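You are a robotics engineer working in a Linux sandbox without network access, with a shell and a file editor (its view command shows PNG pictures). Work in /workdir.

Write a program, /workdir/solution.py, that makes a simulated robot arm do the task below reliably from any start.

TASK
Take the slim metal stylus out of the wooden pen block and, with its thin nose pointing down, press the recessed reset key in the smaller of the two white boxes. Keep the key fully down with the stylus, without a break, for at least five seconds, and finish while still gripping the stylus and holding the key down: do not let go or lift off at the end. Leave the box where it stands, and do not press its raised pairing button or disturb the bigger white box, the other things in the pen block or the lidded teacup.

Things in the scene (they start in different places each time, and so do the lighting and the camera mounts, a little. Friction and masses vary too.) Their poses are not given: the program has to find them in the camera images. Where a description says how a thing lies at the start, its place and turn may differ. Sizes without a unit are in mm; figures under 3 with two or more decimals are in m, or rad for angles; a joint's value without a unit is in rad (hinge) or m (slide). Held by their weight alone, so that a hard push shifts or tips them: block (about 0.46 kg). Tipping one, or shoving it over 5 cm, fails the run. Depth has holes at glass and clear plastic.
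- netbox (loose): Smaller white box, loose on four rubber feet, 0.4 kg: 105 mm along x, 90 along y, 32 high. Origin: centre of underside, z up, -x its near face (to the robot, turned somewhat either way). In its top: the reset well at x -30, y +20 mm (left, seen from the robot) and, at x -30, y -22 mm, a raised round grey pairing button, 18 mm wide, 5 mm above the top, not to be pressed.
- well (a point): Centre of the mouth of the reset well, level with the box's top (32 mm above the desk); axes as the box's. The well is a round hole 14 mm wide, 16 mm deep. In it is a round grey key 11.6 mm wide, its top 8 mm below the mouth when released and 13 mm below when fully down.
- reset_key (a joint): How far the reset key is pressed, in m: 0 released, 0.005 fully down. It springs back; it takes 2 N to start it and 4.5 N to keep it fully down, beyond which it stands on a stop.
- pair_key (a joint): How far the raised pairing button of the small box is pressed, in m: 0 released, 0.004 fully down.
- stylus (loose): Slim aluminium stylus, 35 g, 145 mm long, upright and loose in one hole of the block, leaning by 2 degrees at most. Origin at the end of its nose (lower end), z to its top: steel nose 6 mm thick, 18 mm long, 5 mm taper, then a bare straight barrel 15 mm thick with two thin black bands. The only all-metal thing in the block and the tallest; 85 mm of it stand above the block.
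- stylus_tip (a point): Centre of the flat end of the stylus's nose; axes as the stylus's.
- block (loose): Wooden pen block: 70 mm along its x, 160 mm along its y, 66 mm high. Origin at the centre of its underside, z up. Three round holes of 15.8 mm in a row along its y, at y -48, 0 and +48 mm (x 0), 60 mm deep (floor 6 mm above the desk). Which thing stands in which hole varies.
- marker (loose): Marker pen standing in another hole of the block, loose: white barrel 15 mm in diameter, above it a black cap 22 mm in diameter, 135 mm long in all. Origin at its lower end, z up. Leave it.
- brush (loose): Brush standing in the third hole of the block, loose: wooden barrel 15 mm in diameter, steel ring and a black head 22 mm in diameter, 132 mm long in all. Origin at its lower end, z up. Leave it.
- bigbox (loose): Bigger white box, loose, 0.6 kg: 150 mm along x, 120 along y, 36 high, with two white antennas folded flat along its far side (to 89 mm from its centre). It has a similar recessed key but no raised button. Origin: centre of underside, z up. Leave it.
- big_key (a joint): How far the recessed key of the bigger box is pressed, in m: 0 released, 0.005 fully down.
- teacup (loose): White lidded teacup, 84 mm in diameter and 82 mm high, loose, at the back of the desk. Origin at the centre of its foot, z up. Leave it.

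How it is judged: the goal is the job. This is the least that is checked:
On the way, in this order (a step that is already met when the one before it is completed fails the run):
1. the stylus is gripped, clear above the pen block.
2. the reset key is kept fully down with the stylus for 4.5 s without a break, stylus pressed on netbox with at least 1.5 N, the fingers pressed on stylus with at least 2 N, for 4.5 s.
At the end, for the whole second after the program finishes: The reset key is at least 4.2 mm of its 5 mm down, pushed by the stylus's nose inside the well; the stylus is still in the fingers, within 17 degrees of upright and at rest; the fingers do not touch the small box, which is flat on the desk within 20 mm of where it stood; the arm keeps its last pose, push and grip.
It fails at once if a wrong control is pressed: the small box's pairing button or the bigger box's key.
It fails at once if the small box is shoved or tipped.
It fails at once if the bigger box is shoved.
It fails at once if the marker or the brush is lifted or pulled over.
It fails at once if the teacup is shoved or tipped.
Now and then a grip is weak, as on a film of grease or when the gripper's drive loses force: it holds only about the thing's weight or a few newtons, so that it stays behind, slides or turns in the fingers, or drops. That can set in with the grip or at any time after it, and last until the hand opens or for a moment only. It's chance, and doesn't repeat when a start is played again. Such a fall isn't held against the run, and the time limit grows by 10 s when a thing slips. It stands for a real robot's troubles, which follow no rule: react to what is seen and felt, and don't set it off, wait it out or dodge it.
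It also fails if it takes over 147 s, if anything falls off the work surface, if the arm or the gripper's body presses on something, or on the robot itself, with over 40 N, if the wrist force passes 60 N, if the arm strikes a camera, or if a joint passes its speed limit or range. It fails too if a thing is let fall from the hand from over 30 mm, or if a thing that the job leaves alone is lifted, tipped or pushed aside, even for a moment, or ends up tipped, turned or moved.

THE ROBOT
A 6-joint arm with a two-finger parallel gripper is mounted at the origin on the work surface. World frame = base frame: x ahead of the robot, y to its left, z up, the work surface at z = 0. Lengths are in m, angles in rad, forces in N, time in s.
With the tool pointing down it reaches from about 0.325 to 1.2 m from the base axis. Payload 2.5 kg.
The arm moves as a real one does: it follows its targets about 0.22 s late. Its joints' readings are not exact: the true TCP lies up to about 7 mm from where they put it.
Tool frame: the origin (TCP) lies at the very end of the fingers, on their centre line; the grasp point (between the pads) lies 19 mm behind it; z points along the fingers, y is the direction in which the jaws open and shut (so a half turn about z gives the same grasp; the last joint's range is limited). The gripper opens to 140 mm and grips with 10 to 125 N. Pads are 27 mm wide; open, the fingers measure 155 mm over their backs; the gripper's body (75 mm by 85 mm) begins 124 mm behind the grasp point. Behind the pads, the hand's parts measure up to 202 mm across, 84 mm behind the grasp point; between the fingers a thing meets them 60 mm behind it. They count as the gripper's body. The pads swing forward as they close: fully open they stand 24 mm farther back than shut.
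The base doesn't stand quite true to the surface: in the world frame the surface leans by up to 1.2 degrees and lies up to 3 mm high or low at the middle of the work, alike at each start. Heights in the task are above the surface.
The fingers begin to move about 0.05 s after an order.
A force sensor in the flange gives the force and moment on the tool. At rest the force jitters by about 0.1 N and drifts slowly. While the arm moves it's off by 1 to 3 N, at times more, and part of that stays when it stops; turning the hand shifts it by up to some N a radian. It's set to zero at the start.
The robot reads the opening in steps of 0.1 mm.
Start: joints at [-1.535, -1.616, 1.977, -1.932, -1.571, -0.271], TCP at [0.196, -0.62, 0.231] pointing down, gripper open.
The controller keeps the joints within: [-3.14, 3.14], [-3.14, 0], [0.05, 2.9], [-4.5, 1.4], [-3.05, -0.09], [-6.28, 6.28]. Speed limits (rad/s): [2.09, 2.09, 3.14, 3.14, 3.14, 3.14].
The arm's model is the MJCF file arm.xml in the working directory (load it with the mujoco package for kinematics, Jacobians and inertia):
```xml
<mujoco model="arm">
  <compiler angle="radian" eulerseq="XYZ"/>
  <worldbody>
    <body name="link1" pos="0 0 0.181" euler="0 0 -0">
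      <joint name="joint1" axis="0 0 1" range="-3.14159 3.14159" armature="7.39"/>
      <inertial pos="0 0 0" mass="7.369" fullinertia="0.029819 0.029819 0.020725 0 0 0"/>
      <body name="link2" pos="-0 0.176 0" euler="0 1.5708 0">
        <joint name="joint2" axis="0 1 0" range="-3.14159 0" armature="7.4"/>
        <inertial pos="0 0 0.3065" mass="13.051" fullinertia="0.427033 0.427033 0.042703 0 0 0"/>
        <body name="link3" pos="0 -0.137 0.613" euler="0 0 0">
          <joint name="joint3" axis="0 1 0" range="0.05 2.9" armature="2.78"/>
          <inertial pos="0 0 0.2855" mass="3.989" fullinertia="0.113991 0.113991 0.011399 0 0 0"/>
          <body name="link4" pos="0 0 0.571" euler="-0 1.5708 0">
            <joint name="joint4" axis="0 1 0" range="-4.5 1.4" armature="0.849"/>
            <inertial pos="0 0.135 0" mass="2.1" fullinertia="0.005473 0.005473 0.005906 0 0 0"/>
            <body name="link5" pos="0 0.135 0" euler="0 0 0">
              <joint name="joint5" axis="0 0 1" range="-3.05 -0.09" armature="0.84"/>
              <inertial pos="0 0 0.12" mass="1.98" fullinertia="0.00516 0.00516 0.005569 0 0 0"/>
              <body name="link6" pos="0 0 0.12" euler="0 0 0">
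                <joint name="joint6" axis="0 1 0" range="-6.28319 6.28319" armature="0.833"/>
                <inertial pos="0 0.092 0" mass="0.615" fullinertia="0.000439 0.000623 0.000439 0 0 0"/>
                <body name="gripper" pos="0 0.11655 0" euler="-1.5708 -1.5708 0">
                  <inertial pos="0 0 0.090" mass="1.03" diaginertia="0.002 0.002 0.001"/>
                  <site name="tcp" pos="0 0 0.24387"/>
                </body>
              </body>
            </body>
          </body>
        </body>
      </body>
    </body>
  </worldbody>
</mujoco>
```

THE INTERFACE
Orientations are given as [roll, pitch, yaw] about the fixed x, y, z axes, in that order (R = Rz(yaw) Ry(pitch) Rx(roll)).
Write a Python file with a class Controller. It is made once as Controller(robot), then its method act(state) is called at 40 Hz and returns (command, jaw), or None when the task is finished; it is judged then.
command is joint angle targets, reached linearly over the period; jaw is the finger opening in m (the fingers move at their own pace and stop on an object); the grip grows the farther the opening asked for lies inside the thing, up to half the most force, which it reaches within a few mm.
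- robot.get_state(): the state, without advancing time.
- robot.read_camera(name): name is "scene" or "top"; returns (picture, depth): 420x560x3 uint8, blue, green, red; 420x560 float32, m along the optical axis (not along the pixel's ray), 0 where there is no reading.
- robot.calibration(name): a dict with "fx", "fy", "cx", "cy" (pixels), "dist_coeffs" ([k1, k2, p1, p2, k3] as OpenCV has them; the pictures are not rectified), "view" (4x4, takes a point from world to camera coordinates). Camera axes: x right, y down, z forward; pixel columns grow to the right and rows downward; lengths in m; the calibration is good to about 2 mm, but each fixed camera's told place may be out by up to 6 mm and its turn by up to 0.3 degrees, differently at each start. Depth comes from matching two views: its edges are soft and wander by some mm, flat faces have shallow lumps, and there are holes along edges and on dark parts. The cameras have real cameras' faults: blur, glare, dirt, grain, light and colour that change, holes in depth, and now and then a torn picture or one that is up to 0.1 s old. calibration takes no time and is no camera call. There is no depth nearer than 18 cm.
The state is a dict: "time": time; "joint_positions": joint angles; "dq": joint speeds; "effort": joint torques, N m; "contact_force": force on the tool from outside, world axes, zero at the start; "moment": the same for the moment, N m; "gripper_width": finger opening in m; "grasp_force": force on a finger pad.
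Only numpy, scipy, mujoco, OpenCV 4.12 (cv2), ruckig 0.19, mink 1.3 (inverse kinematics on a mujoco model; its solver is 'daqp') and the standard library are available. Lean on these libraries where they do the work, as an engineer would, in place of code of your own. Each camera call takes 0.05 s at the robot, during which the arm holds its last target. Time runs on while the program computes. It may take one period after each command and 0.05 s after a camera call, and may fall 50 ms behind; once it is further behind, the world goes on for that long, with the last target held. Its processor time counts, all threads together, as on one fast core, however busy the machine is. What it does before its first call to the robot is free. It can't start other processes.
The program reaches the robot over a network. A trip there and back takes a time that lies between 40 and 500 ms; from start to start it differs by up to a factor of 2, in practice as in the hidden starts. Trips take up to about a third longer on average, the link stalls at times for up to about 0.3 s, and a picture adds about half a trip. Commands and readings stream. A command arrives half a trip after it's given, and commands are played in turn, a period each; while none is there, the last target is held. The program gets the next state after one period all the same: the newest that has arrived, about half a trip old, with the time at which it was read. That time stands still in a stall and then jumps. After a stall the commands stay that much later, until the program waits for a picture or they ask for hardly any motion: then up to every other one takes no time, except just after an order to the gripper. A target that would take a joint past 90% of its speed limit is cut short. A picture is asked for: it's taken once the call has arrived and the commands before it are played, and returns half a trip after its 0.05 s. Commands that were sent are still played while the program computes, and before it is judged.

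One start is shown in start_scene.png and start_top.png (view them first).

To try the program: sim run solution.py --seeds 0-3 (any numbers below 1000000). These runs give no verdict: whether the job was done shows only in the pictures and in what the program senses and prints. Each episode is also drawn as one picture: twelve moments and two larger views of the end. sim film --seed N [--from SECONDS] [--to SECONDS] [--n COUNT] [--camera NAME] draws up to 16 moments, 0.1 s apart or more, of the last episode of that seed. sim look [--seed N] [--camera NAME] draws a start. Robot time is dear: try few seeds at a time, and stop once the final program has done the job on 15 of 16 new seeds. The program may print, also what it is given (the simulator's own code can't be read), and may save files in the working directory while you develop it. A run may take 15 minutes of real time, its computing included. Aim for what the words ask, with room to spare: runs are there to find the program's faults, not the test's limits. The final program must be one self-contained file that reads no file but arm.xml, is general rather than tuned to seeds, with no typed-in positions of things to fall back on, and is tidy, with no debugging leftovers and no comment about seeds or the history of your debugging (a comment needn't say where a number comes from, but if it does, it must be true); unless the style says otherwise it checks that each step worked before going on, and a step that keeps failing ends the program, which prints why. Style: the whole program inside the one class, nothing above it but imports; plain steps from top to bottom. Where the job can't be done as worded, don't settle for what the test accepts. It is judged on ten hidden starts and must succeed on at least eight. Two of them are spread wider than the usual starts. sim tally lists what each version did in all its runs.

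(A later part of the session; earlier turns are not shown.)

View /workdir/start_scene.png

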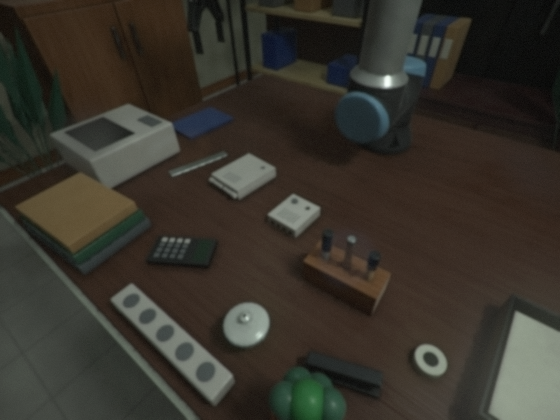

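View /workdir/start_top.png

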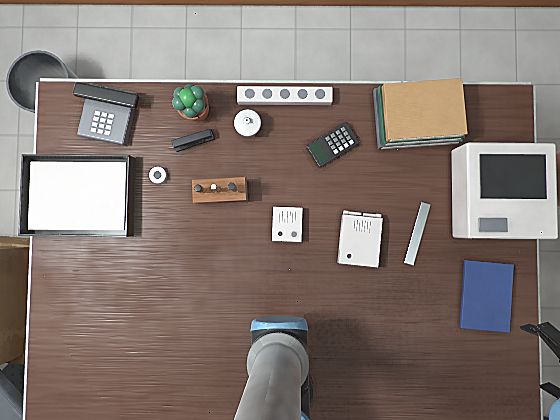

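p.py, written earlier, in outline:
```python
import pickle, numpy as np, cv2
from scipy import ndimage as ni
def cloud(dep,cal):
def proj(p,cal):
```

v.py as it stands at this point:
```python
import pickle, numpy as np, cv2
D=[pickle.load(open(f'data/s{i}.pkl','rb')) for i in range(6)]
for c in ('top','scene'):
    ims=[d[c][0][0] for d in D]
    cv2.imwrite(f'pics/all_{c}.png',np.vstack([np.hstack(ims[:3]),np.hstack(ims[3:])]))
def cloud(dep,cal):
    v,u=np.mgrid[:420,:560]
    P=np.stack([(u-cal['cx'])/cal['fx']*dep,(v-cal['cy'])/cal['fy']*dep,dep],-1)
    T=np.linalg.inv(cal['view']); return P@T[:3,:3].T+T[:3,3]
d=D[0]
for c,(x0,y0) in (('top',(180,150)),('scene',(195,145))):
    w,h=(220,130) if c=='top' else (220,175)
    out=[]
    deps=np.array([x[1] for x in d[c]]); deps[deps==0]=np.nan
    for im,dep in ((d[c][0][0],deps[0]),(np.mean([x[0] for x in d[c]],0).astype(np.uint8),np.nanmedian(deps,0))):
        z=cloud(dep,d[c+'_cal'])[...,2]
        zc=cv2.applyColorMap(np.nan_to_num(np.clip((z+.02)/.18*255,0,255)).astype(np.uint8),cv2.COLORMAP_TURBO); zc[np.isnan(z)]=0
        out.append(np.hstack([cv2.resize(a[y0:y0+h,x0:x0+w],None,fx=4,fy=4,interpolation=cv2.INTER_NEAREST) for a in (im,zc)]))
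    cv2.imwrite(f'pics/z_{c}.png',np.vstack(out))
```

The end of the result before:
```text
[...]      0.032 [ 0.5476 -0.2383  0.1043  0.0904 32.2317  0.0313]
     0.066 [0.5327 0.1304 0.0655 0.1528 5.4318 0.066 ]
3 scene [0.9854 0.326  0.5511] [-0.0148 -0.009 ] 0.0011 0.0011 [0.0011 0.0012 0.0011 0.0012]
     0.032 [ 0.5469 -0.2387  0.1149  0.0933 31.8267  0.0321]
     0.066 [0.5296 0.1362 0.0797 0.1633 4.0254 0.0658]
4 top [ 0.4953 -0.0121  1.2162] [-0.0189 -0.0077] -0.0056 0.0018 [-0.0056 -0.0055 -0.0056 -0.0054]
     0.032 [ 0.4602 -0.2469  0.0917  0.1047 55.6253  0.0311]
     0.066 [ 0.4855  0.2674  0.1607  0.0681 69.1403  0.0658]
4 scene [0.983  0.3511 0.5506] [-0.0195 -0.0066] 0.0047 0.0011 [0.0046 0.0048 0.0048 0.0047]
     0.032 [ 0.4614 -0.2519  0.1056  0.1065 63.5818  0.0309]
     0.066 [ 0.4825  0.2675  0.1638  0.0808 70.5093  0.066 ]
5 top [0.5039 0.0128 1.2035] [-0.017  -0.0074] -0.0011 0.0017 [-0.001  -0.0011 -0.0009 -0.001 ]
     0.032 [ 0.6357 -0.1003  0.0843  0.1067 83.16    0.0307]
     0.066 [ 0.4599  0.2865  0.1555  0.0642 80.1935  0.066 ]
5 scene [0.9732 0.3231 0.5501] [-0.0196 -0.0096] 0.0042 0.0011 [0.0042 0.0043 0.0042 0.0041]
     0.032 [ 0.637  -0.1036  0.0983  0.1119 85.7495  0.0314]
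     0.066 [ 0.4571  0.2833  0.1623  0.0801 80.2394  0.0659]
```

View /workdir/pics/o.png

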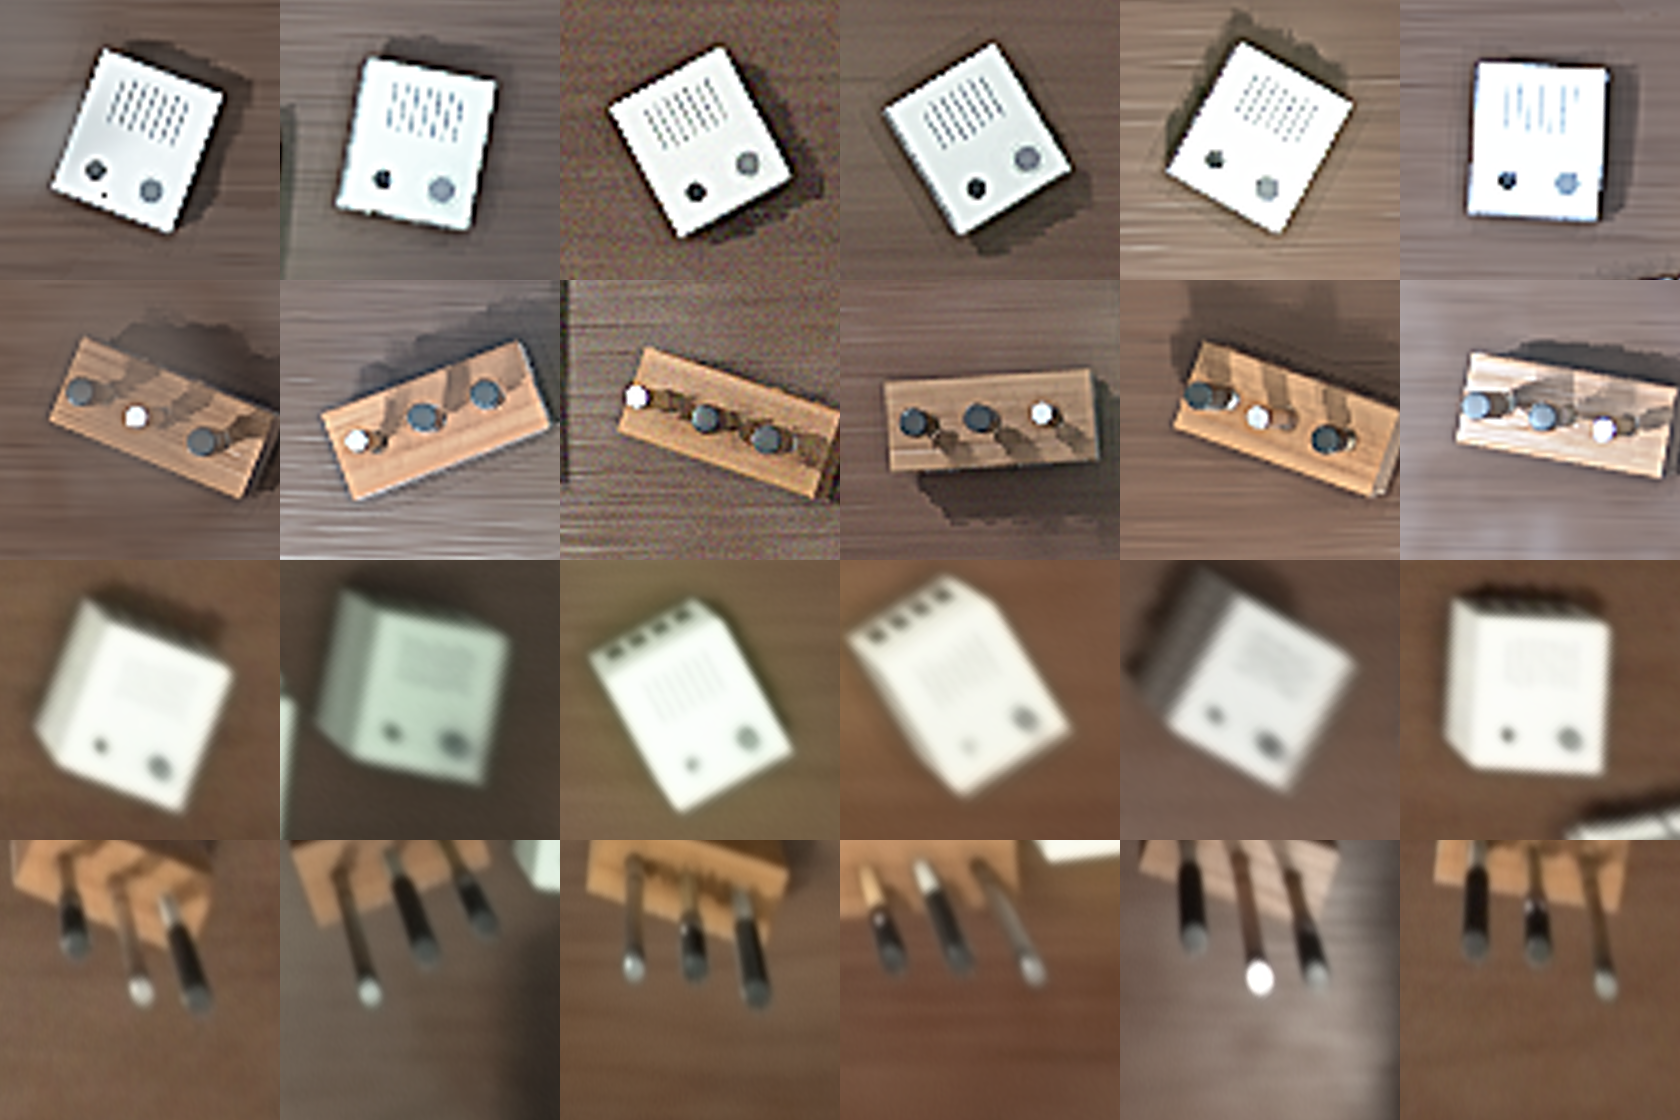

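```bash
cd /workdir; cat > e1.py <<'E'
import cv2, mink, mujoco, pickle
import numpy as np
from ruckig import InputParameter, Ruckig, Trajectory
from scipy import ndimage as ni
from scipy.spatial.transform import Rotation
np.set_printoptions(precision=4,suppress=True,linewidth=160)
def cloud(dep,cal):
    v,u=np.mgrid[:420,:560]
    P=np.stack([(u-cal['cx'])/cal['fx']*dep,(v-cal['cy'])/cal['fy']*dep,dep],-1)
    T=np.linalg.inv(cal['view']); return P@T[:3,:3].T+T[:3,3]
def plane(P):
    p=P[::3,::3].reshape(-1,3); p=p[(p[:,0]>.25)&(p[:,0]<.8)&(abs(p[:,1])<.45)&(abs(p[:,2])<.04)]
    A=np.c_[p[:,:2],np.ones(len(p))]; k=np.ones(len(p),bool)
    for t in (.015,.008,.005,.004):
        c=np.linalg.lstsq(A[k],p[k,2],rcond=None)[0]; k=abs(A@c-p[:,2])<t
    return c
class Controller:
    DT=.025
    def __init__(self, robot):
        self.robot=robot
        self.model=mujoco.MjModel.from_xml_path('arm.xml')
        self.ik=mink.Configuration(self.model); self.fk=mink.Configuration(self.model)
        self.task=mink.FrameTask('tcp','site',1.0,0.5)
        self.state=robot.get_state()
        self.ik.update(self.state['joint_positions'])
        self.pos,self.rot=self.measured()
        self.jaw=.14; self.steps=self.run(); self.log=[]; self.pics=[]
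    def act(self,s):
        self.state=s; self.log.append((s,self.pos.copy(),self.measured()[0],self.jaw))
        return next(self.steps,None)
    def measured(self):
        self.fk.update(self.state['joint_positions'])
        T=self.fk.get_transform_frame_to_world('tcp','site')
        return T.translation(),T.rotation().as_matrix()
    def command(self,pos,rot):
        self.pos,self.rot=pos,rot
        self.task.set_target(mink.SE3.from_rotation_and_translation(mink.SO3.from_matrix(rot),pos))
        for _ in range(2):
            self.ik.integrate_inplace(mink.solve_ik(self.ik,[self.task],self.DT,'daqp',damping=1e-8),self.DT)
        return self.ik.q,self.jaw
    def wait(self,t):
        for _ in range(round(t/self.DT)): yield self.ik.q,self.jaw
    def move(self,pos,rot=None,speed=.35):
        p0,r0=self.pos,self.rot; rot=r0 if rot is None else rot
        turn=Rotation.from_matrix(rot@r0.T).as_rotvec()
        span=max(np.linalg.norm(pos-p0)/speed,np.linalg.norm(turn)/1.,1e-3)
        i=InputParameter(1); i.target_position=[1.]; i.max_velocity=[1/span]; i.max_acceleration=[2.5/span]; i.max_jerk=[12/span]
        tr=Trajectory(1); Ruckig(1).calculate(i,tr)
        for t in np.arange(self.DT,tr.duration+self.DT,self.DT):
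            s=tr.at_time(min(t,tr.duration))[0][0]
            yield self.command(p0+s*(pos-p0),Rotation.from_rotvec(s*turn).as_matrix()@r0)
    def down(self,a):
        y=np.array([np.cos(a),np.sin(a),0]); z=np.array([0,0,-1.]); return np.c_[np.cross(y,z),y,z]
    def snap(self,tag,n=3):
        yield from self.wait(1.2)
        self.pics.append((tag,self.measured(),self.state,[self.robot.read_camera('scene') for _ in range(n)],self.robot.read_camera('top')))
        print(tag,self.state['time'],self.pos,self.measured()[0],self.state['contact_force'],self.state['gripper_width'],self.ik.q)
    def run(self):
        cal={c:self.robot.calibration(c) for c in('top','scene')}
        print(self.rot)
        yield from self.snap('start')
        P=cloud(self.pics[0][4][1],cal['top']); pl=plane(P); H=P[...,2]-P[...,:2]@pl[:2]-pl[2]
        L,n=ni.label(ni.binary_opening(ni.binary_closing((H>.05)&(H<.16)),iterations=2))
        for j in range(1,n+1):
            q=P[(L==j)&(abs(H-.066)<.01)]
            if len(q)<50: continue
            (x,y),(a,b),t=cv2.minAreaRect(q[:,:2].astype(np.float32))
            if abs(np.sort([a,b])-[.07,.16]).max()<.02:
                c=np.array([x,y,0]); yaw=np.radians((t+(0 if a<b else 90)+90)%180-90)
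        if self.rot[0,1]<0: yaw+=np.pi
        self.jaw=.05
        yield from self.move(np.array([.4,-.4,.3]))
        yield from self.move(c+[0,0,.3],self.down(yaw))
        yield from self.move(c+[0,0,.19])
        yield from self.snap('open')
        self.jaw=0
        yield from self.snap('shut')
        e=np.linalg.inv(cal['scene']['view'])[:3,3]-c; az=np.arctan2(e[1],e[0])+(np.pi if self.rot[0,1]<0 else 0)
        yield from self.move(self.pos,self.down(az))
        yield from self.snap('shutface')
        yield from self.move(self.pos,self.down(az+np.pi/2))
        yield from self.snap('shut90')
        self.jaw=.05
        yield from self.snap('open90')
        pickle.dump((cal,self.pics,self.log),open('data/e1_%d.pkl'%int(abs(cal['top']['view'][0][3])*1e7),'wb'))
E
sim run e1.py --seeds 0-1; cat > v.py <<'E'
from p import *
import glob
for k,f in enumerate(sorted(glob.glob('data/e1_*'))):
    cal,pics,log=pickle.load(open(f,'rb')); cols=[]
    for tag,(p,R),st,sc,top in pics[1:]:
        u,v=proj(p,cal['scene']).astype(int)
        deps=np.array([x[1] for x in sc]); deps[deps==0]=np.nan
        P=cloud(np.nanmedian(deps,0),cal['scene']); e=np.linalg.inv(cal['scene']['view'])[:3,3]-p; e[2]=0; e/=np.linalg.norm(e)
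        z=(P-p)@e
        zc=cv2.applyColorMap(np.nan_to_num(np.clip((z+.06)/.12*255,0,255)).astype(np.uint8),cv2.COLORMAP_TURBO); zc[np.isnan(z)]=0
        im=np.mean([x[0] for x in sc],0); im=(255*(im/255)**.7).astype(np.uint8)
        cols.append(np.vstack([cv2.resize(a[v-110:v+45,u-45:u+45],None,fx=4,fy=4,interpolation=cv2.INTER_NEAREST) for a in (im,zc)]))
    cv2.imwrite(f'pics/h{k}.png',np.hstack(cols))
    if k==0: cv2.imwrite('pics/o.png',np.hstack([pics[1][3][0][0],pics[1][4][0]]))
E
python v.py 2>/dev/null; ls pics
```

View /workdir/pics/h0.png

View /workdir/pics/h1.png

View /workdir/pics/o.png

```text
seed 0: ran (38.48 s)
  peaks (forces smoothed over 0.04 s; joint_speed as a share of its limit): {'wrist_N': 1.26, 'joint_speed': 0.38}
  printed:
    [[ 0.302  -0.9533 -0.    ]
     [-0.9533 -0.302   0.    ]
     [-0.      0.     -1.    ]]
    start 0.8667 [ 0.1963 -0.6197  0.2312] [ 0.1963 -0.6197  0.2312] [ 0.0186 -0.0395 -0.2114] 0.139965 [-1.535  -1.6163  1.9774 -1.9319 -1.5708 -0.271 ]
    open 10.475 [0.5003 0.2254 0.19  ] [0.5003 0.2254 0.1901] [ 5.4852 -3.3618  0.2176] 0.049980000000000004 [ 0.1006 -1.7704  2.1877 -1.9881 -1.5708  2.0654]
    shut 15.2583 [0.5003 0.2254 0.19  ] [0.5003 0.2254 0.19  ] [ 5.2452 -3.1357  0.2308] 0.0 [ 0.1006 -1.7704  2.1877 -1.9881 -1.5708  2.0654]
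    shutface 21.3833 [0.5003 0.2254 0.19  ] [0.5003 0.2254 0.19  ] [0.2055 0.1799 0.1614] 0.0 [ 0.1006 -1.7704  2.1877 -1.9881 -1.5708  1.4401]
    shut90 28.4167 [0.5003 0.2254 0.19  ] [0.5003 0.2254 0.19  ] [-11.1451  -6.2845   0.5138] 0.0 [ 0.1006 -1.7704  2.1877 -1.9881 -1.5708 -0.1307]
    open90 33.2083 [0.5003 0.2254 0.19  ] [0.5003 0.2254 0.19  ] [-10.6023  -6.3152   0.3506] 0.049980000000000004 [ 0.1006 -1.7704  2.1877 -1.9881 -1.5708 -0.1307]
seed 1: ran (36.73 s)
  peaks (forces smoothed over 0.04 s; joint_speed as a share of its limit): {'wrist_N': 1.49, 'joint_speed': 0.37}
  printed:
    [[ 0.302  -0.9533 -0.    ]
     [-0.9533 -0.302   0.    ]
     [-0.      0.     -1.    ]]
    start 0.9417 [ 0.1963 -0.6197  0.2312] [ 0.1963 -0.6197  0.2312] [0.0346 0.2251 0.0025] 0.139965 [-1.535  -1.6163  1.9774 -1.9319 -1.5708 -0.271 ]
    open 10.3833 [0.5035 0.1512 0.19  ] [0.5035 0.1512 0.1901] [0.9865 0.3265 0.5189] 0.049980000000000004 [-0.0456 -1.8156  2.2212 -1.9764 -1.5708  1.1511]
    shut 15.15 [0.5035 0.1512 0.19  ] [0.5035 0.1512 0.19  ] [0.9203 0.3514 0.3295] 0.0 [-0.0456 -1.8156  2.2212 -1.9764 -1.5708  1.1511]
    shutface 20.075 [0.5035 0.1512 0.19  ] [0.5035 0.1512 0.19  ] [ 0.138  -0.2355  0.2298] 0.0 [-0.0456 -1.8156  2.2212 -1.9764 -1.5708  1.1895]
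    shut90 27.0417 [0.5035 0.1512 0.19  ] [0.5035 0.1512 0.19  ] [1.361  8.8766 0.5748] 0.0 [-0.0456 -1.8156  2.2212 -1.9764 -1.5708 -0.3813]
    open90 31.6833 [0.5035 0.1512 0.19  ] [0.5035 0.1512 0.19  ] [1.3912 8.9494 0.4369] 0.049980000000000004 [-0.0456 -1.8156  2.2212 -1.9764 -1.5708 -0.3813]
seed 0 drawn, picture: /workdir/pics/film_8_0.png
seed 1 drawn, picture: /workdir/pics/film_8_1.png
2 run
all_scene.png
all_top.png
film_8_0.png
film_8_1.png
h0.png
h1.png
o.png
z_scene.png
z_top.png
```

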